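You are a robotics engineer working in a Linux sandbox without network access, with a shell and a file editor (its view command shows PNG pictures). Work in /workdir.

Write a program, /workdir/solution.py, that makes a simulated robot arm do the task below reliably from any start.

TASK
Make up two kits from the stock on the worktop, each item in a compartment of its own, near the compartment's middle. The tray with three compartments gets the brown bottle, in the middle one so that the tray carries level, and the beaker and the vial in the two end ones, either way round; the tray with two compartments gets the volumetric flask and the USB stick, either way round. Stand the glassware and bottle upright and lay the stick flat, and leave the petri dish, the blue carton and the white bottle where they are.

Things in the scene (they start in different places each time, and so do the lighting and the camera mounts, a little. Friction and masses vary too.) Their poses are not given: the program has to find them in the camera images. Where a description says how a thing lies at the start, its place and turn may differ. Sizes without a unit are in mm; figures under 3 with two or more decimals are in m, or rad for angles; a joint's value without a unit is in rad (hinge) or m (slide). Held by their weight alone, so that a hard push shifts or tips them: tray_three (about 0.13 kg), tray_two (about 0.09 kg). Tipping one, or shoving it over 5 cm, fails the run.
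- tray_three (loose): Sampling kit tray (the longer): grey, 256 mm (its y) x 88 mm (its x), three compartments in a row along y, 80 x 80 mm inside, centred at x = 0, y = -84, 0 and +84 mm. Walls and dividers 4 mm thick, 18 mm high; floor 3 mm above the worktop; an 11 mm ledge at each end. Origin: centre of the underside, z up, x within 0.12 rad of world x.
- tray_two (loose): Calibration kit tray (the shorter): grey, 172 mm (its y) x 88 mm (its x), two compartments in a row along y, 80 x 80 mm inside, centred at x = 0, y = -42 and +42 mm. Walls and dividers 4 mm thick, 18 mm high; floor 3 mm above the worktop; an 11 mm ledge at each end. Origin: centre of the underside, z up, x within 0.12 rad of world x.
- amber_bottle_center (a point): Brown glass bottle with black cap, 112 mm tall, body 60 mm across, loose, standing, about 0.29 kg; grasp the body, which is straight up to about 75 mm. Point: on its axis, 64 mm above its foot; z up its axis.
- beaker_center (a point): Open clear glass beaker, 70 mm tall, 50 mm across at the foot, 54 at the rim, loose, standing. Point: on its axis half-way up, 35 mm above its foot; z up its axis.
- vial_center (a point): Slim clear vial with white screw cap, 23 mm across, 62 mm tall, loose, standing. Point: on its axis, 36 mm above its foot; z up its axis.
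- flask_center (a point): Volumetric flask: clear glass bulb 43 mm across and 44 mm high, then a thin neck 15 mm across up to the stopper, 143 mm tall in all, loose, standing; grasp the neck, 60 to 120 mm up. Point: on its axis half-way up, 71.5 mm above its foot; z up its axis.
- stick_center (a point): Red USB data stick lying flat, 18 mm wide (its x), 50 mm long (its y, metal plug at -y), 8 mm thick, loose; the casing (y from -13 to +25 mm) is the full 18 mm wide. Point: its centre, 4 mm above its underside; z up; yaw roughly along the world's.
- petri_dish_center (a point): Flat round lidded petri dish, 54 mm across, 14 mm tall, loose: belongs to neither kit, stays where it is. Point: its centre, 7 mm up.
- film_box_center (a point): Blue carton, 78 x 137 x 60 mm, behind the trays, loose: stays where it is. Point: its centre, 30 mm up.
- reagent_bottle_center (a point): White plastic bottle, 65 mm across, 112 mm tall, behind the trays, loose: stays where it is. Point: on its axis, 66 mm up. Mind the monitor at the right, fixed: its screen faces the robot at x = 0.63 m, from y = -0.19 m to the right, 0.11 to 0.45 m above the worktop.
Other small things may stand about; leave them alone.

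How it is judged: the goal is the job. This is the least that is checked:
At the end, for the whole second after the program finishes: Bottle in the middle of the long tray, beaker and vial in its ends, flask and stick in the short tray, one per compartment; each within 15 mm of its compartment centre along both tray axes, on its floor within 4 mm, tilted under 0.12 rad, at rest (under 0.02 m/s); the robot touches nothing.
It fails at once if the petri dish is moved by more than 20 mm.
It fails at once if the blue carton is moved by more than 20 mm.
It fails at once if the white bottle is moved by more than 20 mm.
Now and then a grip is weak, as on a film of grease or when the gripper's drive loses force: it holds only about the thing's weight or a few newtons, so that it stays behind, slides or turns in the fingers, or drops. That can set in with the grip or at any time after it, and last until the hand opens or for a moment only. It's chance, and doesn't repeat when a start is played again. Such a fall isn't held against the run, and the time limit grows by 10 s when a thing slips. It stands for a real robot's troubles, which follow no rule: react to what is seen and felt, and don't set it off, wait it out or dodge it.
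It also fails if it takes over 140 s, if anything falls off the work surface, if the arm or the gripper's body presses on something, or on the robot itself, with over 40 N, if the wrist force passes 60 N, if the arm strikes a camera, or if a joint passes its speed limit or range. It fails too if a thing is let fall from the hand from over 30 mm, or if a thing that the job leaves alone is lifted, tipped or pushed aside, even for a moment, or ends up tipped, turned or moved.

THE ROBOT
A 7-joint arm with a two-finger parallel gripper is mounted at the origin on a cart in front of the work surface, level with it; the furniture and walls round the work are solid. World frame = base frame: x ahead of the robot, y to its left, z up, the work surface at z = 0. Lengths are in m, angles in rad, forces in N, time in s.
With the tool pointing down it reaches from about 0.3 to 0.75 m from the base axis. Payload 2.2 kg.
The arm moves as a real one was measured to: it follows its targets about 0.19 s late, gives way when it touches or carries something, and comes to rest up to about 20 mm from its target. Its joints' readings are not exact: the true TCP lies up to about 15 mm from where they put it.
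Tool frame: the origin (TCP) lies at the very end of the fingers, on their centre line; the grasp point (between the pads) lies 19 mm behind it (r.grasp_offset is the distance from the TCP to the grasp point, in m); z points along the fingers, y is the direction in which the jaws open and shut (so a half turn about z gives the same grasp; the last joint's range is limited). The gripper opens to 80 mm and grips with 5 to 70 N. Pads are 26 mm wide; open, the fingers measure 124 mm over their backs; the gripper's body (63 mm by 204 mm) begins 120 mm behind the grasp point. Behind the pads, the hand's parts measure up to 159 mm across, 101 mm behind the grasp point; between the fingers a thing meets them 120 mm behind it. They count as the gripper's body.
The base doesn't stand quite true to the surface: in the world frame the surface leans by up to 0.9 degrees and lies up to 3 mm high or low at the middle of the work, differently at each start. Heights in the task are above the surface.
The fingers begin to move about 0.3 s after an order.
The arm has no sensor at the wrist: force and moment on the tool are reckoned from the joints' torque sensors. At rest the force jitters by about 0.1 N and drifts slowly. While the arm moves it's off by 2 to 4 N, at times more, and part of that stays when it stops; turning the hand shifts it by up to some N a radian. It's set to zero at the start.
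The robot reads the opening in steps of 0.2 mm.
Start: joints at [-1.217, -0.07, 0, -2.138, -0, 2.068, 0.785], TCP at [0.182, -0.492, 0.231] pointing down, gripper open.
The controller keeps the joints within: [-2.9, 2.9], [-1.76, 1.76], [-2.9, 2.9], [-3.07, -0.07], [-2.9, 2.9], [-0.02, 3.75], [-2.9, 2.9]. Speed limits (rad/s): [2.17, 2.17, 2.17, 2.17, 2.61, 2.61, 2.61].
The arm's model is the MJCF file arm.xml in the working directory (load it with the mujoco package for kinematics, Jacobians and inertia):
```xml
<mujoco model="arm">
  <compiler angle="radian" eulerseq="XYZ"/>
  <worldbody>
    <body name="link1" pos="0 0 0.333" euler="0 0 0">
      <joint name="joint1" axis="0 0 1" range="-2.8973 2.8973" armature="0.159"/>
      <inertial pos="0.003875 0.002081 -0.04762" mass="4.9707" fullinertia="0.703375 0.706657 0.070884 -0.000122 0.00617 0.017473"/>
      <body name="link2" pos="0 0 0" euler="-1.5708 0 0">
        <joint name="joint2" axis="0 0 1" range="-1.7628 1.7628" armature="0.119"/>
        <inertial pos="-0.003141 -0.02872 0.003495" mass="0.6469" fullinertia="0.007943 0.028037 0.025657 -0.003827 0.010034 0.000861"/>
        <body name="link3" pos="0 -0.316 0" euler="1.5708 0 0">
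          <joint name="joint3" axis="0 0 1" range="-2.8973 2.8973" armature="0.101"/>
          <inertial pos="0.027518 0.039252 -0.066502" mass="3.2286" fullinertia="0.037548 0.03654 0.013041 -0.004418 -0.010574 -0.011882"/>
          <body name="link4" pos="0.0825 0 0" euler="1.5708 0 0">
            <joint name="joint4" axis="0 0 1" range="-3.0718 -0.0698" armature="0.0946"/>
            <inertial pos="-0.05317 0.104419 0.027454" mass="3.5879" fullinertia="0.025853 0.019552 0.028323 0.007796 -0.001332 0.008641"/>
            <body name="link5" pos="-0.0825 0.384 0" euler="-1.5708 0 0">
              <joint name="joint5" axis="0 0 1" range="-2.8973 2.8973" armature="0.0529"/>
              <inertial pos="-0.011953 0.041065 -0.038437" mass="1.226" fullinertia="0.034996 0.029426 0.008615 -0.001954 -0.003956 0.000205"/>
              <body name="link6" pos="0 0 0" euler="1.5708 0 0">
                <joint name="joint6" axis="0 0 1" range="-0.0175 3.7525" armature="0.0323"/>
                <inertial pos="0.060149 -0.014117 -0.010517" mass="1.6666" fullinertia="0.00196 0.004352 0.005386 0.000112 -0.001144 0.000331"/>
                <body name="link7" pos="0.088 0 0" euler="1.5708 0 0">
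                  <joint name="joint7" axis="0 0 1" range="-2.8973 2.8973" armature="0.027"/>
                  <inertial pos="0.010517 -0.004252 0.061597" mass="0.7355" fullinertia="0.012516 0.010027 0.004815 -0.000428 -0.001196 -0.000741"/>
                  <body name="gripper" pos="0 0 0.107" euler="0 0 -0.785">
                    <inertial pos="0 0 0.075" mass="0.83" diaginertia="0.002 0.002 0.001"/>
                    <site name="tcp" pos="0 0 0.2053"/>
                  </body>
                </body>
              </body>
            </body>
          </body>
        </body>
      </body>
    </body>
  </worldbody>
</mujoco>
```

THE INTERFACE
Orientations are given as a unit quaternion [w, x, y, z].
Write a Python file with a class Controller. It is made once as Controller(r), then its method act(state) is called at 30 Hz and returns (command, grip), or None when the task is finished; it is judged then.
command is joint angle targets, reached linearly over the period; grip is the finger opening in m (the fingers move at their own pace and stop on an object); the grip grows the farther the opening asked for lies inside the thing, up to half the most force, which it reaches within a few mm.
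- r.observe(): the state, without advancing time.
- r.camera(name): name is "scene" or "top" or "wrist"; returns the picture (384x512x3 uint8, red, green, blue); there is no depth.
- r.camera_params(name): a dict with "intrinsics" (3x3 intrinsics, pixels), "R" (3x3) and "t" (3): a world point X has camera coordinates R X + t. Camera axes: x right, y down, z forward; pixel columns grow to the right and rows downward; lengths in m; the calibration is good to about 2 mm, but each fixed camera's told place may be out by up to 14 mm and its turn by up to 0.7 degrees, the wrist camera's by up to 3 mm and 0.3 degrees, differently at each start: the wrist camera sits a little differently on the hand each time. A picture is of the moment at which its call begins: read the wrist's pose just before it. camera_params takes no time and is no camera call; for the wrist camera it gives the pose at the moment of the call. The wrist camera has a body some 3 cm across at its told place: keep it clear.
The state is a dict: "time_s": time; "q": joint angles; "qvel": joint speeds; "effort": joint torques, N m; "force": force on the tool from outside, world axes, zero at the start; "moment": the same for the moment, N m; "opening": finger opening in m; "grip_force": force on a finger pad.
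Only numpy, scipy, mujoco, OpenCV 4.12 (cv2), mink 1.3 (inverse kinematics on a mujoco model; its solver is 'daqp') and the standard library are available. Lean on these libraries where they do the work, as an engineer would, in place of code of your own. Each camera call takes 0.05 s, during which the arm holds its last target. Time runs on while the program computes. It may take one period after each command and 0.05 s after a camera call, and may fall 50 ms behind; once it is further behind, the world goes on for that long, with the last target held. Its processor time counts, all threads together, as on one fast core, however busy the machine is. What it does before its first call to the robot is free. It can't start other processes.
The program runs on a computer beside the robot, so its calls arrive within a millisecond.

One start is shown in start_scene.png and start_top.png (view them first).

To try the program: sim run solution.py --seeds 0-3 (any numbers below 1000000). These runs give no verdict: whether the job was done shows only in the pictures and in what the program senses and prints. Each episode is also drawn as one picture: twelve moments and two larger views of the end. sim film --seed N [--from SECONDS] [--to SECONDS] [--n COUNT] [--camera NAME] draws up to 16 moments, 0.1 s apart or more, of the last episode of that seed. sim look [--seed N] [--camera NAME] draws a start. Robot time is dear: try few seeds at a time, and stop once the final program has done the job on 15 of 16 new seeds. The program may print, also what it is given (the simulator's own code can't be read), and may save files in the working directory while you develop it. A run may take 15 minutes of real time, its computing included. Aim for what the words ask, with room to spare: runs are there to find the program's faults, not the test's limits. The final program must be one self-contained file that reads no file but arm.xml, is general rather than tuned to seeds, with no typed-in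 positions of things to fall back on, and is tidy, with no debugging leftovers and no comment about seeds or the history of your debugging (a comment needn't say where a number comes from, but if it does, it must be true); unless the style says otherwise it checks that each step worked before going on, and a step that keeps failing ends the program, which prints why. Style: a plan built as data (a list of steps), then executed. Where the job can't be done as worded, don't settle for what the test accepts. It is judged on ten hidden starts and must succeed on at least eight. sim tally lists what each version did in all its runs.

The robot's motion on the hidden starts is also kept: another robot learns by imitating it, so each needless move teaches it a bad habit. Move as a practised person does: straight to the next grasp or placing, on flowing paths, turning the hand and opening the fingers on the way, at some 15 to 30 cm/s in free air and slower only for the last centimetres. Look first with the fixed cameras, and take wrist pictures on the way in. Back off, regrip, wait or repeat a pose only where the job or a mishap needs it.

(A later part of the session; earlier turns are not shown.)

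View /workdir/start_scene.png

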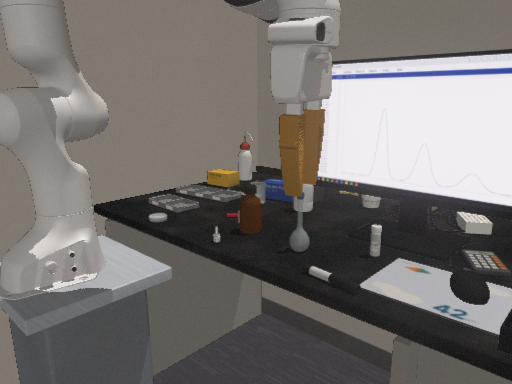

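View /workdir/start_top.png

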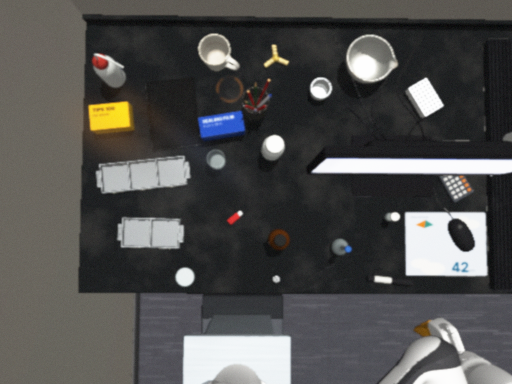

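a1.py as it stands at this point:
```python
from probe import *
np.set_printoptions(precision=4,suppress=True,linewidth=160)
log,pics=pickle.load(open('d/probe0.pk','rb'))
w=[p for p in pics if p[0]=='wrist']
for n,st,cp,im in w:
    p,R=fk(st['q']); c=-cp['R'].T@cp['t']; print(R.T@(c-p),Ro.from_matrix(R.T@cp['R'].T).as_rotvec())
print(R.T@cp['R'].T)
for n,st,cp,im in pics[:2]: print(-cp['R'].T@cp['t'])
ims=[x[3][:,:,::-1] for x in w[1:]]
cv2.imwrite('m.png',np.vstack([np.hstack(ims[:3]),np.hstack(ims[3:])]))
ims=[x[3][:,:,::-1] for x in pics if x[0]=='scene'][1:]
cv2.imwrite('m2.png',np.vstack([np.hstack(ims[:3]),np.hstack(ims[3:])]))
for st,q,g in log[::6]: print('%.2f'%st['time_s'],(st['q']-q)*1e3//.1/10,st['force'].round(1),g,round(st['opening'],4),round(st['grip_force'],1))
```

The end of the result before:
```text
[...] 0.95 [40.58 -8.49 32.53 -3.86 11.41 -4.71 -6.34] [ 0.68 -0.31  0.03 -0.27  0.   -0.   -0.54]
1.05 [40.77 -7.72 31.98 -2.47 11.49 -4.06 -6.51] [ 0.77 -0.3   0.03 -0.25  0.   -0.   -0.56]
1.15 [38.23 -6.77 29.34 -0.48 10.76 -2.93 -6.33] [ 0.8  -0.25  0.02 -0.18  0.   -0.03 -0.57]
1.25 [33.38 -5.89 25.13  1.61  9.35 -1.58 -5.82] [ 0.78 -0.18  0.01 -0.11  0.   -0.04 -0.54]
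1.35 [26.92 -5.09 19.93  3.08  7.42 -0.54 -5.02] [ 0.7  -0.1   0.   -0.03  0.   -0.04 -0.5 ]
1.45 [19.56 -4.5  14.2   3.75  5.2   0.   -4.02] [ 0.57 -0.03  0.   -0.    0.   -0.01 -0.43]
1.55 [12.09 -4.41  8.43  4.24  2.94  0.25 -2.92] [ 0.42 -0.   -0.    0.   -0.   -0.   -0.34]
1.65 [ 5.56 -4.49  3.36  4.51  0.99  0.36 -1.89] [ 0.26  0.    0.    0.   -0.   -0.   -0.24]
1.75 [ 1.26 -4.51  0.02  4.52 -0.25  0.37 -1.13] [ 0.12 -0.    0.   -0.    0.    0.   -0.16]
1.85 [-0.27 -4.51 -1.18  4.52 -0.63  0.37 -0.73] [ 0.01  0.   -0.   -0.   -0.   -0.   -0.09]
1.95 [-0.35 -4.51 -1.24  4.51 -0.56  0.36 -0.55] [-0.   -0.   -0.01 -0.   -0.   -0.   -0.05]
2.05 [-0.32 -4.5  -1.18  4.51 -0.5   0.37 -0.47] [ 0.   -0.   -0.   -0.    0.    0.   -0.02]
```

```bash
cd /workdir; cat > p1.py <<'E'
"""Makes up two lab kits: finds the stock, plans a list of steps, executes and checks them.

The top camera gives the layout. Wrist pictures taken on the way refine it by fitting the
things' known outlines, which also cancels the errors of the arm's joint readings.
"""
import itertools
from collections import Counter, deque
from dataclasses import dataclass, field

import cv2
import mink
import mujoco
import numpy as np
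from scipy.ndimage import gaussian_filter1d
from scipy.spatial.transform import Rotation

UP = np.array([0.0, 0.0, 1.0])


class StepFailed(Exception):
    """A step's check did not pass; the message says why."""


# ---------------------------------------------------------------- geometry

def turn(rotvec):
    return Rotation.from_rotvec(rotvec).as_matrix()


def rotvec(R):
    return Rotation.from_matrix(R).as_rotvec()


def yaw_of(R):
    return np.arctan2(R[1, 0], R[0, 0])


def wrap(angle):
    return (angle + np.pi) % (2 * np.pi) - np.pi


def smoothstep(x):
    x = np.clip(x, 0.0, 1.0)
    return x * x * (3 - 2 * x)


def lathe(*profile, n=32):
    """Points on the rings (radius, height), given in mm."""
    a = np.linspace(0, 2 * np.pi, n, endpoint=False)
    return np.vstack([np.c_[r * np.cos(a), r * np.sin(a), np.full(n, z)] for r, z in profile]) / 1e3


def grid(xs, ys, zs):
    """All combinations of the coordinates, given in mm."""
    return np.array(list(itertools.product(xs, ys, zs)), float) / 1e3


# ---------------------------------------------------------------- the things

# Weights of red, green and blue under which a part stands out from what is behind it.
LIGHT, AMBER, RED, BLUE = np.float32([[1 / 3] * 3, [1, 0, -1], [1, -1, 0], [-1, 0, 1]])


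@dataclass
class Part:
    """A convex piece. Its outline shows 'anywhere', only 'on' the other parts or only 'off' them."""
    points: np.ndarray
    colour: np.ndarray
    shows: str = "anywhere"


@dataclass
class Shape:
    """A thing's build, with the origin in the middle of its underside."""
    parts: list
    skin: np.ndarray            # surface points, for keeping clear of it
    radius: float
    height: float
    width: float = 0.0          # between the pads
    tip_height: float = 0.0     # of the fingertips when it is grasped
    slots: tuple = ()           # y of a tray's compartments


def tray_shape(slots):
    half = 42 * len(slots) + 2
    walls = np.linspace(2 - half, half - 2, len(slots) + 1)
    skin = np.vstack([grid((-42, 42), np.arange(2 - half, half, 14), [TRAY_RIM]),
                      grid(np.arange(-28, 29, 14), [-half - 11, *walls, half + 11], [TRAY_RIM])])
    return Shape([Part(grid((-44, 44), (-half, half), [TRAY_RIM]), LIGHT, "off"),
                  Part(grid((-25, 25), (-half - 11, half + 11), [TRAY_RIM - 1]), LIGHT, "off")],
                 skin, half / 1e3, TRAY_RIM / 1e3, slots=slots)


def plain_round(radius, height):
    return Shape([Part(lathe((radius, 0), (radius, height)), LIGHT)],
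                 lathe((radius, height / 2), (radius, height), n=12), radius / 1e3, height / 1e3)


TRAY_RIM = 20       # mm
TRAY_FLOOR = 0.003
SHAPES = {
    "bottle": Shape([Part(lathe((29, 0), (30, 3), (30, 74), (27, 81), (15, 90)), AMBER),
                     Part(lathe((17.5, 95), (17.5, 112)), BLUE, "on")],
                    lathe((30, 25), (30, 50), (30, 77), (18, 112), n=14), 0.030, 0.112, 0.060, 0.034),
    "beaker": Shape([Part(lathe((25, 0), (25, 67)), LIGHT, "off"),
                     Part(lathe((27, 68), (27, 70)), LIGHT, "off")],
                    lathe((25, 20), (26, 45), (27, 70), n=14), 0.027, 0.070, 0.052, 0.028),
    "vial": Shape([Part(lathe((11, 0), (11.5, 62)), LIGHT)],
                  lathe((12, 20), (12, 41), (12, 62), n=8), 0.0115, 0.062, 0.023, 0.026),
    "flask": Shape([Part(lathe((13, 0), (19, 9), (21.5, 20), (20, 30), (15, 41)), LIGHT, "off"),
                    Part(lathe((7, 50), (7, 126)), LIGHT, "off"),
                    Part(lathe((8.5, 128), (8.5, 143)), BLUE)],
                   lathe((22, 22), (15, 44), (8, 70), (8, 95), (8, 120), (9, 143), n=8),
                   0.0215, 0.143, 0.015, 0.070),
    "stick": Shape([Part(grid((-9, 9), (-13, 25), (0, 8)), RED),
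                    Part(grid((-6, 6), (-25, -13), (2, 6)), LIGHT, "off")],
                   grid((-9, 9), (-25, -8, 8, 25), [8]), 0.026, 0.008, 0.018, 0.0),
    "long tray": tray_shape((-0.084, 0.0, 0.084)),
    "short tray": tray_shape((-0.042, 0.042)),
    "petri dish": plain_round(27, 14),
    "white bottle": plain_round(33, 112),
    "carton": Shape([Part(grid((-39, 39), (-68, 68), (0, 60)), BLUE)],
                    grid(np.linspace(-39, 39, 4), np.linspace(-68, 68, 9), [60]), 0.079, 0.060),
}
ITEMS = ("bottle", "beaker", "vial", "flask", "stick")
TRAYS = ("long tray", "short tray")
MONITOR = grid([625], np.arange(-190, -560, -25), np.arange(110, 460, 34))
REACH = (0.27, 0.76)


@dataclass(eq=False)
class Thing:
    name: str
    shape: Shape
    p: np.ndarray
    R: np.ndarray = field(default_factory=lambda: np.eye(3))
    cov: np.ndarray = None          # of shift and turn, in world axes
    seen_from: np.ndarray = None    # the wrist camera's place when it last saw the thing

    def world(self, points):
        return np.asarray(points) @ self.R.T + self.p

    def at(self, p, R=None):
        return Thing(self.name, self.shape, p, self.R if R is None else R)


def spread(xy, z, yaw=1e-4, tilt=1e-4):
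    return np.diag(np.square([xy, xy, z, tilt, tilt, yaw]))


# ---------------------------------------------------------------- vision

class View:
    """A picture with its camera's geometry."""

    def __init__(self, params, picture):
        self.K, self.R, self.t = (np.array(params[k]) for k in ("intrinsics", "R", "t"))
        self.image = cv2.GaussianBlur(picture.astype(np.float32), (0, 0), 0.7)

    @property
    def eye(self):
        return -self.R.T @ self.t

    def project(self, points):
        h = (points @ self.R.T + self.t) @ self.K.T
        return h[..., :2] / np.maximum(h[..., 2:], 0.01)

    def jacobian(self, points):
        """Pixel motion per metre of world motion, for each point."""
        M = self.K @ self.R
        depth = np.maximum(points @ self.R[2] + self.t[2], 0.01)
        return (M[:2] - self.project(points)[:, :, None] * M[2]) / depth[:, None, None]

    def on_plane(self, pixels, z):
        pixels = np.asarray(pixels, float)
        rays = np.concatenate([pixels, np.ones_like(pixels[..., :1])], -1) @ (np.linalg.inv(self.K).T @ self.R)
        return self.eye + rays * (z - self.eye[2]) / rays[..., 2:]

    def sample(self, pixels, colours):
        """The picture at pixels[i, j], weighted by colours[i]."""
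        rgb = cv2.remap(self.image, pixels.astype(np.float32), None, cv2.INTER_LINEAR,
                        borderMode=cv2.BORDER_REPLICATE)
        return (rgb @ colours[:, :, None])[..., 0]

    def cover(self, bodies, grow):
        """Mask of the pixels that the convex bodies cover, grown by some pixels."""
        mask = np.zeros(self.image.shape[:2], np.uint8)
        for points in bodies:
            hull = cv2.convexHull(np.clip(self.project(points), -4e3, 4e3).round().astype(np.int32))
            cv2.fillConvexPoly(mask, hull, 1)
            cv2.polylines(mask, [hull], True, 1, 2 * grow)
        return mask


def bodies_of(things):
    return [t.world(part.points) for t in things for part in t.shape.parts]


@dataclass
class Outline:
    points: np.ndarray      # in the world
    pixels: np.ndarray
    normals: np.ndarray     # outward, in the picture
    colours: np.ndarray
    share: float            # how much of the whole outline this is


def outline(view, thing, hidden=None, count=90):
    """Samples along the edges that the thing should show in the view."""
    hulls = []
    for points in bodies_of([thing]):
        pixels = view.project(points)
        ring = cv2.convexHull(pixels.astype(np.float32), returnPoints=False)[:, 0]
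        ring = np.append(ring, ring[0])
        sides = np.diff(pixels[ring], axis=0)
        lengths = np.hypot(*sides.T) + 1e-9
        normals = sides[:, ::-1] * [1, -1] / lengths[:, None]
        hulls.append((points[ring], np.append(0, np.cumsum(lengths)), normals,
                      (normals * pixels[ring[:-1]]).sum(1), np.linalg.norm(points.mean(0) - view.eye)))
    spacing = sum(hull[1][-1] for hull in hulls) / count
    found = []
    for part, (ring, arc, normals, _, distance) in zip(thing.shape.parts, hulls):
        s = np.arange(spacing / 2, arc[-1], spacing)
        points = np.stack([np.interp(s, arc, c) for c in ring.T], 1)
        pixels = view.project(points)
        keep = np.ones(len(s), bool)
        for other, (_, _, walls, offsets, other_distance) in zip(thing.shape.parts, hulls):
            if other is not part:
                outside = (pixels @ walls.T - offsets).max(1)
                if part.shows == "on":
                    keep &= outside < -3
                if part.shows == "off" or other_distance < distance:
                    keep &= outside > 1
        found.append((points[keep], pixels[keep], normals[np.searchsorted(arc, s[keep]) - 1],
                      np.tile(part.colour, (keep.sum(), 1))))
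    points, pixels, normals, colours = map(np.vstack, zip(*found))
    keep = ((pixels > 4) & (pixels < np.array(view.image.shape[1::-1]) - 5)).all(1)
    if hidden is not None:
        keep[keep] = hidden[pixels[keep, 1].astype(int), pixels[keep, 0].astype(int)] == 0
    return Outline(points[keep], pixels[keep], normals[keep], colours[keep], keep.sum() / max(len(keep), 1))


def shifts_within(radius, step):
    line = np.arange(-round(radius / step), round(radius / step) + 1) * step
    x, y = np.meshgrid(line, line)
    return np.stack([x, y, 0 * x], -1)[np.hypot(x, y) <= radius]


def match(view, edge, shifts):
    """For each shift of an outline in the world, how well it meets edges in the picture (at most 1)."""
    pixels = edge.pixels[:, None] + shifts @ view.jacobian(edge.points).transpose(0, 2, 1)
    across = 2.0 * edge.normals[:, None]
    contrast = view.sample(pixels - across, edge.colours) - view.sample(pixels + across, edge.colours)
    return (contrast / (np.abs(contrast) + 15)).mean(0)


def fit(view, prior, cov, shift=0.0, hidden=None, reaches=(6, 3, 3)):
    """Draws the thing's outline, starting `shift` from the prior, onto the picture's edges.

    Returns the thing at its new pose and the share of its visible outline that lies on edges.
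    """
    state = np.zeros(7)     # shift, turn, and the pixels by which bright things look too big
    state[:3] = shift
    prior_info = np.zeros((7, 7))
    prior_info[:6, :6], prior_info[6, 6] = np.linalg.inv(cov), 2.0
    thing = prior.at(prior.p + shift)
    for reach in reaches:
        edge = outline(view, thing, hidden)
        if len(edge.points) < 12:
            return prior, 0.0
        steps = np.arange(-reach - 1, reach + 1.1, 0.25)
        profile = view.sample(edge.pixels[:, None] + steps[:, None] * edge.normals[:, None], edge.colours)
        drop, steps = profile[:, :-8] - profile[:, 8:], steps[4:-4]
        peak = (drop >= np.roll(drop, 1, 1)) & (drop >= np.roll(drop, -1, 1)) & (drop > 7)
        peak[:, [0, -1]] = False
        error = steps[(peak * np.sqrt(np.abs(drop)) / (1 + (steps / reach) ** 2)).argmax(1)]
        pull = np.einsum("ni,nij->nj", edge.normals, view.jacobian(edge.points))
        J = np.c_[pull, np.cross(edge.points - thing.p, pull), np.ones(len(pull))]
        change = np.zeros(7)
        for scale in (reach, 1.5, 0.8):
            weight = peak.any(1) * 0.25 / (1 + ((error - J @ change) / scale) ** 2) ** 2
            info = prior_info + J.T @ (J * weight[:, None])
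            change = np.linalg.solve(info, J.T @ (weight * error) - prior_info @ np.append(state[:6], 0))
        state[:6] += change[:6]
        thing = prior.at(prior.p + state[:3], turn(state[3:6]) @ prior.R)
    thing.cov = np.linalg.inv(info)[:6, :6]
    return thing, np.mean(peak.any(1) & (np.abs(error - J @ change) < 1.5))


def in_reach(points):
    distance = np.hypot(points[..., 0], points[..., 1])
    return (points[..., 0] > REACH[0] - 0.02) & (distance < REACH[1])


def blobs(mask, least):
    """The pixels (column, row) of each connected patch of at least `least` pixels."""
    n, labels, stats, _ = cv2.connectedComponentsWithStats(mask.astype(np.uint8), connectivity=4)
    return [np.argwhere(labels[y:y + h, x:x + w] == i)[:, ::-1] + (x, y)
            for i, (x, y, w, h, area) in enumerate(stats) if i and area >= least]


def best_match(view, name, places, shifts, yaws=(0.0,), bonus=None):
    """The named thing where it fits the view best, among the places, shifts and yaws."""
    trials = []
    for (i, place), yaw in itertools.product(enumerate(places), yaws):
        thing = Thing(name, SHAPES[name], place * [1, 1, 0], turn(yaw * UP))
        edge = outline(view, thing, count=36)
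        if edge.share > 0.5:
            scores = match(view, edge, shifts)
            trials.append((scores.max() + (bonus[i] if bonus else 0), scores.max(),
                           thing.at(thing.p + shifts[scores.argmax()])))
    _, score, thing = max(trials, key=lambda trial: trial[0], default=(0, 0, None))
    DBG(name, sorted([round(float(t[0]), 2) for t in trials])[::-1][:2], score)
    if score < 0.3:
        raise StepFailed(f"the top camera does not show the {name}")
    return fit(view, thing, spread(0.005, 1e-4, 0.15 if len(yaws) > 1 else 1e-4), reaches=(2, 2))[0]


def survey(view):
    """Everything that stands within reach, from the top camera's picture."""
    rows, columns = view.image.shape[:2]
    ground = view.on_plane(np.stack(np.meshgrid(np.arange(columns), np.arange(rows)), -1), 0.0)
    pixel = view.eye[2] / view.K[0, 0]
    monitor = view.cover([np.vstack([MONITOR, MONITOR + [0.3, -0.3, 0]])], 6)
    free = in_reach(ground) & (monitor == 0)
    red, green, blue = cv2.split(view.image)
    grey = view.image @ LIGHT
    near = shifts_within(0.012, 0.002)
    things = {}

    def add(thing):
        things[thing.name] = thing
        free[view.cover(bodies_of([thing]), 2) > 0] = False

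    def centres(patches, z):
        return [view.on_plane(patch.mean(0), z) for patch in patches]

    def size(patch):
        return 2 * pixel * np.sqrt(len(patch) / np.pi)

    def brightness(patch, quantile):
        return np.quantile(grey[patch[:, 1], patch[:, 0]], quantile) / 255

    for name in TRAYS:
        room = cv2.erode(free.astype(np.uint8), np.ones((15, 15), np.uint8))[::2, ::2] > 0
        places = ground[::2, ::2][room]
        add(best_match(view, name, [places.mean(0)], places - places.mean(0), (-0.1, 0.0, 0.1)))
    cartons = blobs((blue > 1.8 * red + 20) & (ground[..., 0] > REACH[0]) & (monitor == 0), 400)
    add(best_match(view, "carton", centres(cartons, 0.05), near, np.arange(-0.6, 0.61, 0.15)))
    reds = blobs(free & (red > 1.8 * green + 25) & (green - blue < 0.12 * (red - blue)), 30)
    add(best_match(view, "stick", centres(reds, 0.008), near, np.arange(-12, 12) * np.pi / 12))
    browns = blobs(free & (red > 1.4 * green + 4) & (red > 1.8 * blue + 6), 40)
    add(best_match(view, "bottle", centres(browns, 0.06), shifts_within(0.026, 0.002)))
    stoppers = blobs(free & (blue > 1.4 * red + 25), 8)
    add(best_match(view, "flask", centres(stoppers, 0.14), near))

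    # What is left is colourless, and is told apart by size, outline and brightness.
    background = cv2.morphologyEx(cv2.medianBlur(grey, 5), cv2.MORPH_OPEN, np.ones((35, 35), np.uint8))
    raised = grey - background
    pale = (raised > 32) & (raised > 0.35 * cv2.dilate(raised, np.ones((5, 5), np.uint8)))
    patches = [b for b in blobs(pale, 12) if free[b[:, 1], b[:, 0]].mean() > 0.6]
    for name, (least, most), quantile, sign in (("white bottle", (0.066, 0.095), 0.7, 1),
                                                ("petri dish", (0.046, 0.066), 0.4, 1),
                                                ("beaker", (0.040, 0.072), 0.5, 0),
                                                ("vial", (0.021, 0.040), 0.8, 1)):
        sized = [b for b in patches if least < size(b) < most and free[b[:, 1], b[:, 0]].mean() > 0.6]
        add(best_match(view, name, centres(sized, 0.6 * SHAPES[name].height), near,
                       bonus=[sign * brightness(b, quantile) for b in sized]))
    for i, patch in enumerate(patches):
        if size(patch) < 0.05 and free[patch[:, 1], patch[:, 0]].mean() > 0.9:
            radius = cv2.minEnclosingCircle(patch.astype(np.float32))[1] * pixel
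            if radius < 0.035:
                add(Thing(f"odd thing {i}", plain_round(1e3 * radius, 40), centres([patch], 0.0)[0]))
    return things
E
cat > t1.py <<'E'
import pickle,glob,time,p1
from p1 import *
log,pics=pickle.load(open('d/probe0.pk','rb'))
cp=pics[0][2]; S={}
def D(n,l,s): S.setdefault(n,[]).append((round(float(s),2),round(l[0]-(l[1] if len(l)>1 else 0),2),f))
p1.DBG=D
out=[];cv2.setNumThreads(1)
for f in sorted(glob.glob('top/*.png'))+['start_top.png']:
    im=cv2.imread(f); v=View(cp,im[:,:,::-1]); t=time.time()
    try: T=survey(v)
    except StepFailed as e: print(f,e); T={}
    t=time.time()-t
    for n,th in T.items():
        for u in outline(v,th,count=30).pixels: im[int(u[1]+.5),int(u[0]+.5)]=(0,255,0)
        cv2.putText(im,n[:2],tuple(int(x) for x in v.project(th.p)+[8,-6]),0,.4,(0,255,255))
    im=im[90:300,80:420].copy(); cv2.putText(im,f,(0,60),0,.4,(255,255,255)); out.append(im)
print(t)
for n in S: print(n,sorted(S[n])[:3],sorted(S[n],key=lambda x:x[1])[:3])
out+=[0*out[0]]*40
for k in range(3): cv2.imwrite(f'm{k}.png',np.vstack([np.hstack(out[k*35+i:k*35+i+5]) for i in range(0,35,5)]))
E
python t1.py
```

View /workdir/m0.png

```text
Traceback (most recent call last):
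  File "/workdir/t1.py", line 10, in <module>
    try: T=survey(v)
           ~~~~~~^^^
  File "/workdir/p1.py", line 367, in survey
    add(best_match(view, name, centres(sized, 0.6 * SHAPES[name].height), near,
        ~~~~~~~~~~^^^^^^^^^^^^^^^^^^^^^^^^^^^^^^^^^^^^^^^^^^^^^^^^^^^^^^^^^^^^^
  File "/workdir/p1.py", line 313, in best_match
    DBG(name, sorted([round(float(t[0]), 2) for t in trials])[::-1][:2], score)
    ~~~^^^^^^^^^^^^^^^^^^^^^^^^^^^^^^^^^^^^^^^^^^^^^^^^^^^^^^^^^^^^^^^^^^^^^^^^
  File "/workdir/t1.py", line 5, in D
    def D(n,l,s): S.setdefault(n,[]).append((round(float(s),2),round(l[0]-(l[1] if len(l)>1 else 0),2),f))
                                                                     ~^^^
IndexError: list index out of range
```

```text
The path /workdir/m0.png does not exist. Please provide a valid path.
```

```bash
cd /workdir; sed -i 's/^def D(n,l,s): /def D(n,l,s): l=l or [0]; /' t1.py; python t1.py
```

View /workdir/m0.png

```text
top/102.png the top camera does not show the white bottle
top/104.png the top camera does not show the white bottle
top/105.png the top camera does not show the white bottle
top/107.png the top camera does not show the white bottle
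top/108.png the top camera does not show the white bottle
top/111.png the top camera does not show the beaker
top/112.png the top camera does not show the white bottle
top/113.png the top camera does not show the white bottle
top/114.png the top camera does not show the white bottle
top/115.png the top camera does not show the white bottle
top/117.png the top camera does not show the beaker
top/119.png the top camera does not show the white bottle
top/121.png the top camera does not show the white bottle
top/122.png the top camera does not show the beaker
top/123.png the top camera does not show the white bottle
top/124.png the top camera does not show the beaker
top/126.png the top camera does not show the white bottle
top/127.png the top camera does not show the white bottle
top/128.png the top camera does not show the white bottle
top/130.png the top camera does not show the white bottle
top/131.png the top camera does not show the white bottle
top/132.png the top camera does not show the white bottle
top/133.png the top camera does not show the white bottle
top/135.png the top camera does not show the white bottle
top/137.png the top camera does not show the white bottle
top/138.png the top camera does not show the beaker
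top/139.png the top camera does not show the beaker
top/14.png the top camera does not show the white bottle
top/140.png the top camera does not show the white bottle
top/141.png the top camera does not show the beaker
top/142.png the top camera does not show the beaker
top/143.png the top camera does not show the white bottle
top/144.png the top camera does not show the beaker
top/145.png the top camera does not show the beaker
top/148.png the top camera does not show the white bottle
top/150.png the top camera does not show the white bottle
top/152.png the top camera does not show the beaker
top/154.png the top camera does not show the beaker
top/155.png the top camera does not show the beaker
top/157.png the top camera does not show the beaker
top/158.png the top camera does not show the white bottle
top/161.png the top camera does not show the beaker
top/163.png the top camera does not show the white bottle
top/164.png the top camera does not show the white bottle
top/168.png the top camera does not show the beaker
top/169.png the top camera does not show the white bottle
top/18.png the top camera does not show the beaker
top/19.png the top camera does not show the white bottle
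top/2.png the top camera does not show the beaker
top/22.png the top camera does not show the white bottle
top/25.png the top camera does not show the white bottle
top/31.png the top camera does not show the white bottle
top/32.png the top camera does not show the white bottle
top/33.png the top camera does not show the beaker
top/34.png the top camera does not show the white bottle
top/35.png the top camera does not show the white bottle
top/37.png the top camera does not show the beaker
top/38.png the top camera does not show the white bottle
top/39.png the top camera does not show the beaker
0.11461472511291504
long tray [(0.75, 0.2, 'top/27.png'), (0.76, 0.01, 'top/132.png'), (0.77, 0.09, 'top/117.png')] [(0.84, 0.0, 'top/113.png'), (0.86, 0.01, 'top/114.png'), (0.76, 0.01, 'top/132.png')]
short tray [(0.79, 0.0, 'top/132.png'), (0.8, 0.06, 'top/151.png'), (0.8, 0.12, 'top/140.png')] [(0.82, 0.0, 'top/112.png'), (0.84, 0.0, 'top/124.png'), (0.79, 0.0, 'top/132.png')]
carton [(0.52, 0.02, 'top/135.png'), (0.52, 0.02, 'top/146.png'), (0.52, 0.03, 'top/37.png')] [(0.62, 0.0, 'top/11.png'), (0.57, 0.0, 'top/121.png'), (0.54, 0.0, 'top/131.png')]
stick [(0.86, 0.02, 'top/106.png'), (0.87, 0.0, 'top/163.png'), (0.87, 0.01, 'top/32.png')] [(0.9, 0.0, 'top/101.png'), (0.9, 0.0, 'top/112.png'), (0.9, 0.0, 'top/124.png')]
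bottle [(0.67, 0.67, 'top/102.png'), (0.67, 0.67, 'top/138.png'), (0.67, 0.67, 'top/24.png')] [(0.67, 0.67, 'top/102.png'), (0.67, 0.67, 'top/138.png'), (0.67, 0.67, 'top/24.png')]
flask [(0.78, 0.78, 'top/27.png'), (0.81, 0.53, 'top/37.png'), (0.81, 0.81, 'top/146.png')] [(0.83, 0.39, 'top/159.png'), (0.84, 0.4, 'top/133.png'), (0.83, 0.41, 'top/109.png')]
white bottle [(0.0, 0, 'top/102.png'), (0.0, 0, 'top/104.png'), (0.0, 0, 'top/105.png')] [(0.0, 0, 'top/102.png'), (0.0, 0, 'top/104.png'), (0.0, 0, 'top/105.png')]
petri dish [(0.92, 0.36, 'top/111.png'), (0.92, 0.37, 'top/154.png'), (0.92, 0.38, 'top/156.png')] [(0.92, 0.36, 'top/111.png'), (0.92, 0.37, 'top/154.png'), (0.92, 0.38, 'top/156.png')]
beaker [(0.0, 0, 'top/111.png'), (0.0, 0, 'top/117.png'), (0.0, 0, 'top/122.png')] [(0.0, 0, 'top/111.png'), (0.0, 0, 'top/117.png'), (0.0, 0, 'top/122.png')]
vial [(0.87, 0.11, 'top/106.png'), (0.89, 0.18, 'top/151.png'), (0.9, 0.03, 'top/146.png')] [(0.92, 0.02, 'top/136.png'), (0.91, 0.03, 'top/125.png'), (0.9, 0.03, 'top/146.png')]
```

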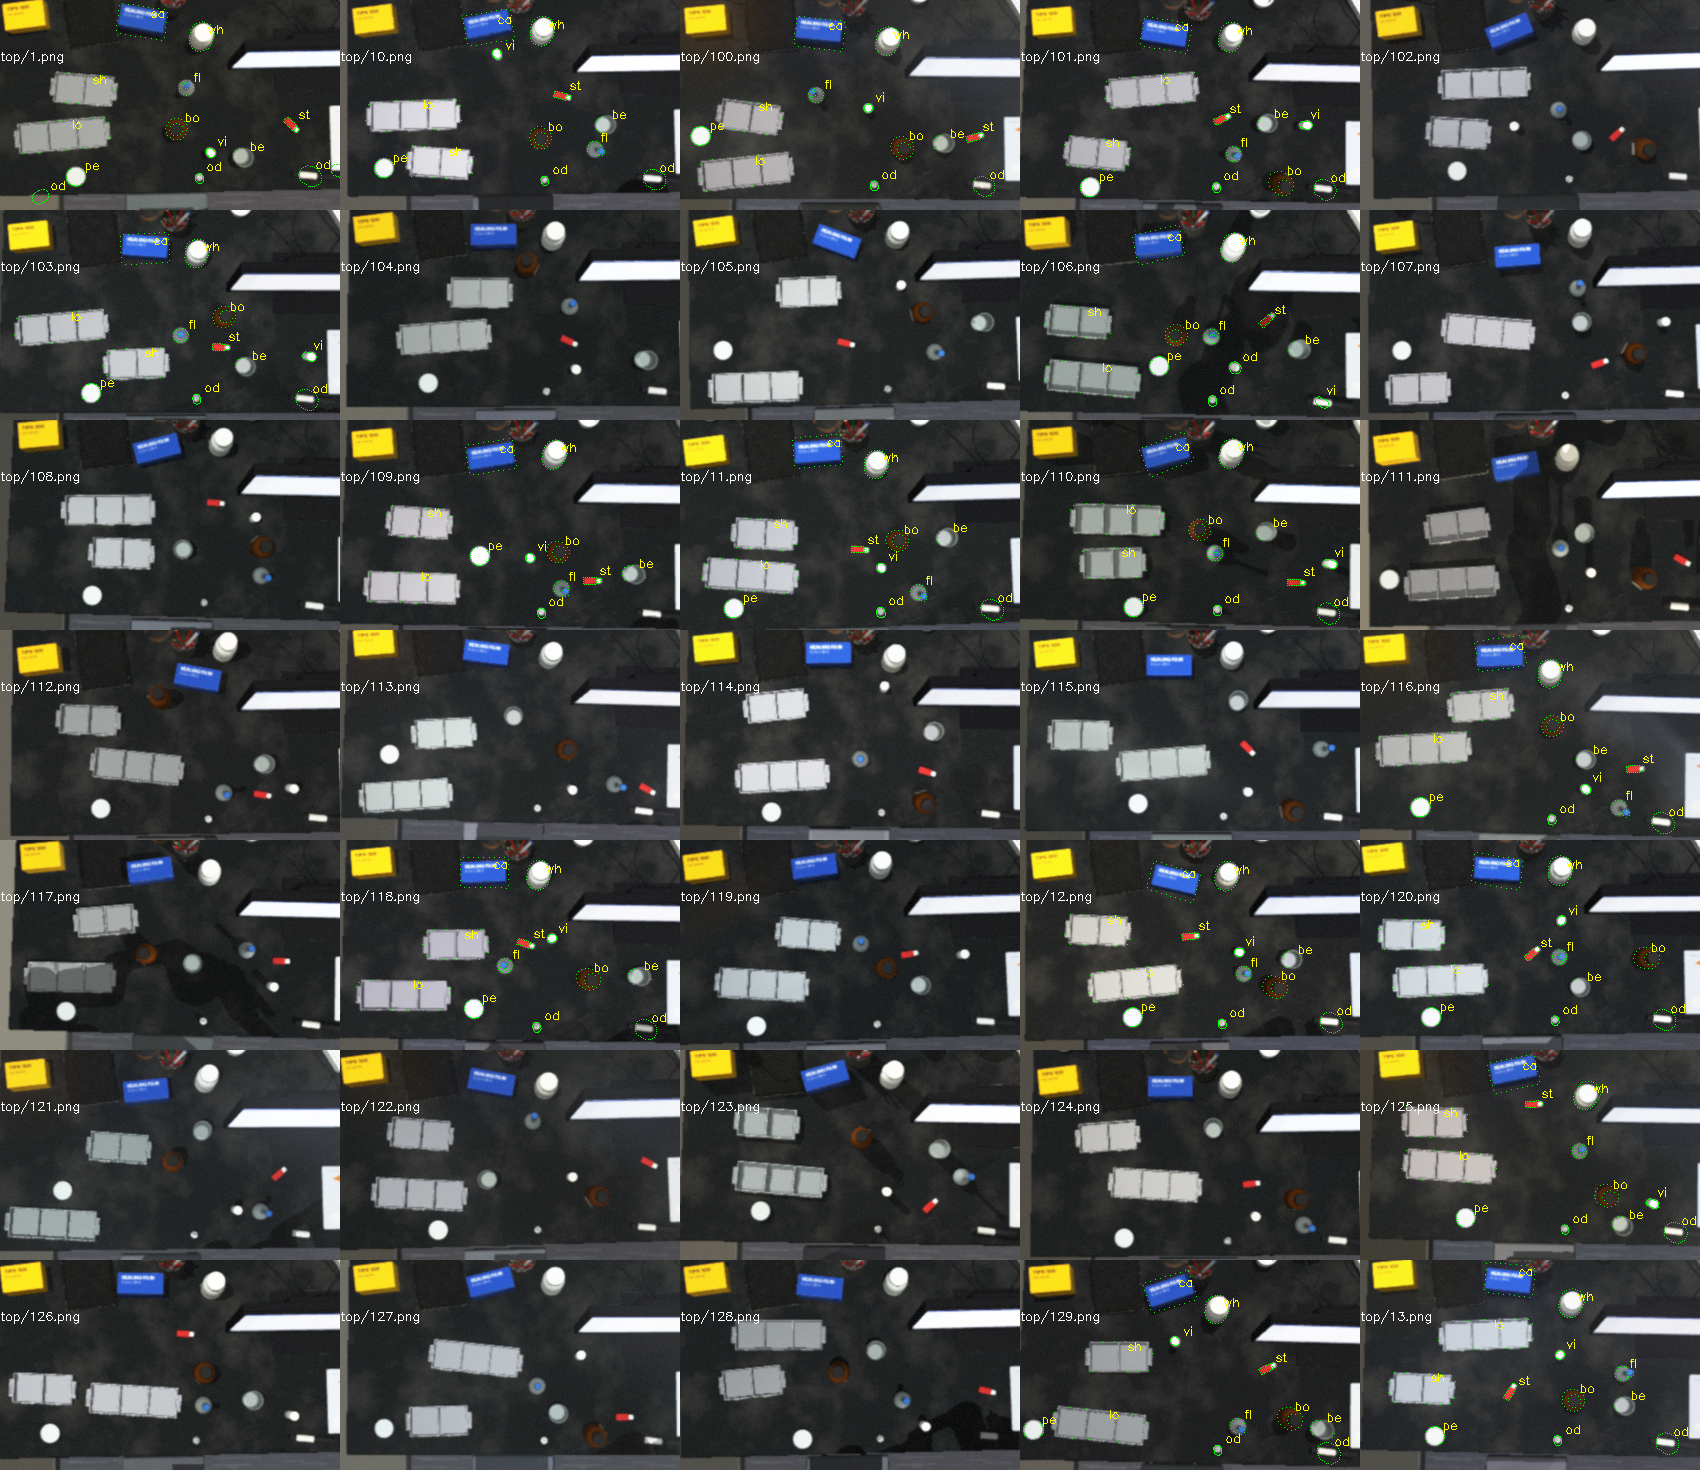

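```bash
cd /workdir; python - <<'E'
s=open('p1.py').read()
a=s.index('def best_match')
s=s[:a]+'''def extent(pixels):
    """Width and length of a patch, from its second moments."""
    return 4 * np.sqrt(np.linalg.eigvalsh(np.cov(pixels.T)) + 1 / 12)


def best_match(view, name, places, shifts, yaws=(0.0,), bonus=None):
    """The named thing where it fits the view best, among the places, shifts and yaws."""
    trials = []
    for (i, place), yaw in itertools.product(enumerate(places), yaws):
        thing = Thing(name, SHAPES[name], place * [1, 1, 0], turn(yaw * UP))
        edge = outline(view, thing, count=36)
        if edge.share > 0.5:
            scores = match(view, edge, shifts)
            thing.p = thing.p + shifts[scores.argmax()]
            trials.append((scores.max() + (bonus(thing, i) if bonus else 0), scores.max(), thing))
    _, score, thing = max(trials, key=lambda trial: trial[0], default=(0, 0, None))
    DBG(name, sorted([round(float(t[0]), 2) for t in trials])[::-1][:2], score)
    if score < 0.3:
        raise StepFailed(f"the top camera does not show the {name}")
    return fit(view, thing, spread(0.005, 1e-4, 0.15 if len(yaws) > 1 else 1e-4), reaches=(2, 2))[0]


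def survey(view):
    """Everything that stands in and near the arm's reach, from the top camera's picture."""
    rows, columns = view.image.shape[:2]
    ground = view.on_plane(np.stack(np.meshgrid(np.arange(columns), np.arange(rows)), -1), 0.0)
    pixel = view.eye[2] / view.K[0, 0]
    free = in_reach(ground, 0.07) & (view.cover([np.vstack([MONITOR, MONITOR + [0.3, -0.3, 0]])], 6) == 0)
    red, green, blue = cv2.split(view.image)
    grey = view.image @ LIGHT
    near = shifts_within(0.012, 0.002)
    things = {}

    def add(thing):
        things[thing.name] = thing
        free[view.cover(bodies_of([thing]), 2) > 0] = False

    def centres(patches, z):
        return [view.on_plane(patch.mean(0), z) for patch in patches]

    # Colourless things are told apart by the size of their silhouette and by their brightness.
    raised = grey - cv2.morphologyEx(cv2.medianBlur(grey, 5), cv2.MORPH_OPEN, np.ones((35, 35), np.uint8))
    pale = blobs((raised > 32) & (raised > 0.45 * cv2.dilate(raised, np.ones((5, 5), np.uint8))), 12)

    def unclaimed():
        return [b for b in pale if len(b) < 1200 and free[b[:, 1], b[:, 0]].mean() > 0.7]

    def add_pale(name, whiteness):
        patches = unclaimed()

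        def likeness(thing, i):
            silhouette = cv2.findNonZero(view.cover(bodies_of([thing]), 0))[:, 0]
            misfit = np.abs(np.log(extent(patches[i]) / extent(silhouette))).sum()
            return whiteness * np.quantile(grey[patches[i][:, 1], patches[i][:, 0]], 0.6) / 255 - misfit

        add(best_match(view, name, centres(patches, 0.6 * SHAPES[name].height), near, bonus=likeness))

    cartons = blobs(free & (blue > 1.8 * red + 20), 250)
    add(best_match(view, "carton", centres(cartons, 0.05), near, np.arange(-0.6, 0.61, 0.15)))
    add_pale("petri dish", 1.0)
    add_pale("white bottle", 1.0)
    free &= in_reach(ground, -0.04)
    for name in TRAYS:
        room = cv2.erode(free.astype(np.uint8), np.ones((15, 15), np.uint8))[::2, ::2] > 0
        places = ground[::2, ::2][room]
        add(best_match(view, name, [places.mean(0)], places - places.mean(0), (-0.1, 0.0, 0.1)))
    reds = blobs(free & (red > 1.8 * green + 20) & (green - blue < 0.12 * (red - blue)), 30)
    add(best_match(view, "stick", centres(reds, 0.008), near, np.arange(-12, 12) * np.pi / 12))
    browns = blobs(free & (red > 1.3 * green + 4) & (red > 1.6 * blue + 6), 30)
    add(best_match(view, "bottle", centres(browns, 0.06), shifts_within(0.026, 0.002)))
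    add(best_match(view, "flask", centres(blobs(free & (blue > 1.4 * red + 25), 8), 0.14), near))
    add_pale("beaker", 0.0)
    add_pale("vial", 0.4)
    for i, patch in enumerate(unclaimed()):
        radius = pixel * extent(patch)[1] / 2
        if radius < 0.035:
            add(Thing(f"odd thing {i}", plain_round(1e3 * radius, 40), centres([patch], 0.0)[0]))
    return things
'''
s=s.replace('''def in_reach(points):
    distance = np.hypot(points[..., 0], points[..., 1])
    return (points[..., 0] > REACH[0] - 0.02) & (distance < REACH[1])''','''def in_reach(points, beyond=0.0):
    return (points[..., 0] > REACH[0]) & (np.hypot(points[..., 0], points[..., 1]) < REACH[1] + beyond)''').replace("REACH = (0.27, 0.76)","REACH = (0.25, 0.76)")
open('p1.py','w').write(s)
E
python t1.py
```

View /workdir/m1.png

```text
top/138.png the top camera does not show the beaker
top/143.png the top camera does not show the beaker
top/160.png the top camera does not show the carton
top/37.png the top camera does not show the carton
0.13584280014038086
carton [(0.0, 0, 'top/160.png'), (0.0, 0, 'top/37.png'), (0.52, 0.02, 'top/135.png')] [(0.62, 0.0, 'top/11.png'), (0.57, 0.0, 'top/121.png'), (0.54, 0.0, 'top/131.png')]
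petri dish [(0.92, 0.23, 'top/127.png'), (0.92, 0.24, 'top/158.png'), (0.92, 0.24, 'top/28.png')] [(0.93, 0.19, 'top/125.png'), (0.93, 0.22, 'top/107.png'), (0.92, 0.23, 'top/127.png')]
white bottle [(0.79, 1.05, 'top/125.png'), (0.81, 0.79, 'top/31.png'), (0.82, 1.34, 'top/146.png')] [(0.85, 0.73, 'top/145.png'), (0.87, 0.77, 'top/152.png'), (0.9, 0.77, 'top/154.png')]
long tray [(0.75, 0.2, 'top/27.png'), (0.76, 0.01, 'top/132.png'), (0.77, 0.1, 'top/117.png')] [(0.84, 0.0, 'top/113.png'), (0.86, 0.01, 'top/114.png'), (0.76, 0.01, 'top/132.png')]
short tray [(0.79, 0.0, 'top/132.png'), (0.8, 0.06, 'top/151.png'), (0.8, 0.12, 'top/140.png')] [(0.82, 0.0, 'top/112.png'), (0.84, 0.0, 'top/124.png'), (0.79, 0.0, 'top/132.png')]
stick [(0.86, 0.02, 'top/106.png'), (0.87, 0.0, 'top/163.png'), (0.87, 0.01, 'top/32.png')] [(0.9, 0.0, 'top/101.png'), (0.9, 0.0, 'top/112.png'), (0.9, 0.0, 'top/124.png')]
bottle [(0.67, 0.67, 'top/102.png'), (0.67, 0.67, 'top/138.png'), (0.67, 0.67, 'top/24.png')] [(0.67, 0.67, 'top/102.png'), (0.67, 0.67, 'top/138.png'), (0.67, 0.67, 'top/24.png')]
flask [(0.78, 0.78, 'top/27.png'), (0.81, 0.81, 'top/146.png'), (0.82, 0.43, 'top/168.png')] [(0.83, 0.41, 'top/109.png'), (0.84, 0.41, 'top/167.png'), (0.84, 0.42, 'top/28.png')]
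beaker [(0.27, 0.74, 'top/143.png'), (0.28, 0.83, 'top/138.png'), (0.36, 0.94, 'top/141.png')] [(0.42, 0.04, 'top/107.png'), (0.71, 0.04, 'top/39.png'), (0.77, 0.07, 'top/113.png')]
vial [(0.78, 0.15, 'top/128.png'), (0.82, 0.33, 'top/142.png'), (0.83, 0.12, 'top/33.png')] [(0.83, 0.12, 'top/33.png'), (0.78, 0.15, 'top/128.png'), (0.89, 0.24, 'top/145.png')]
```

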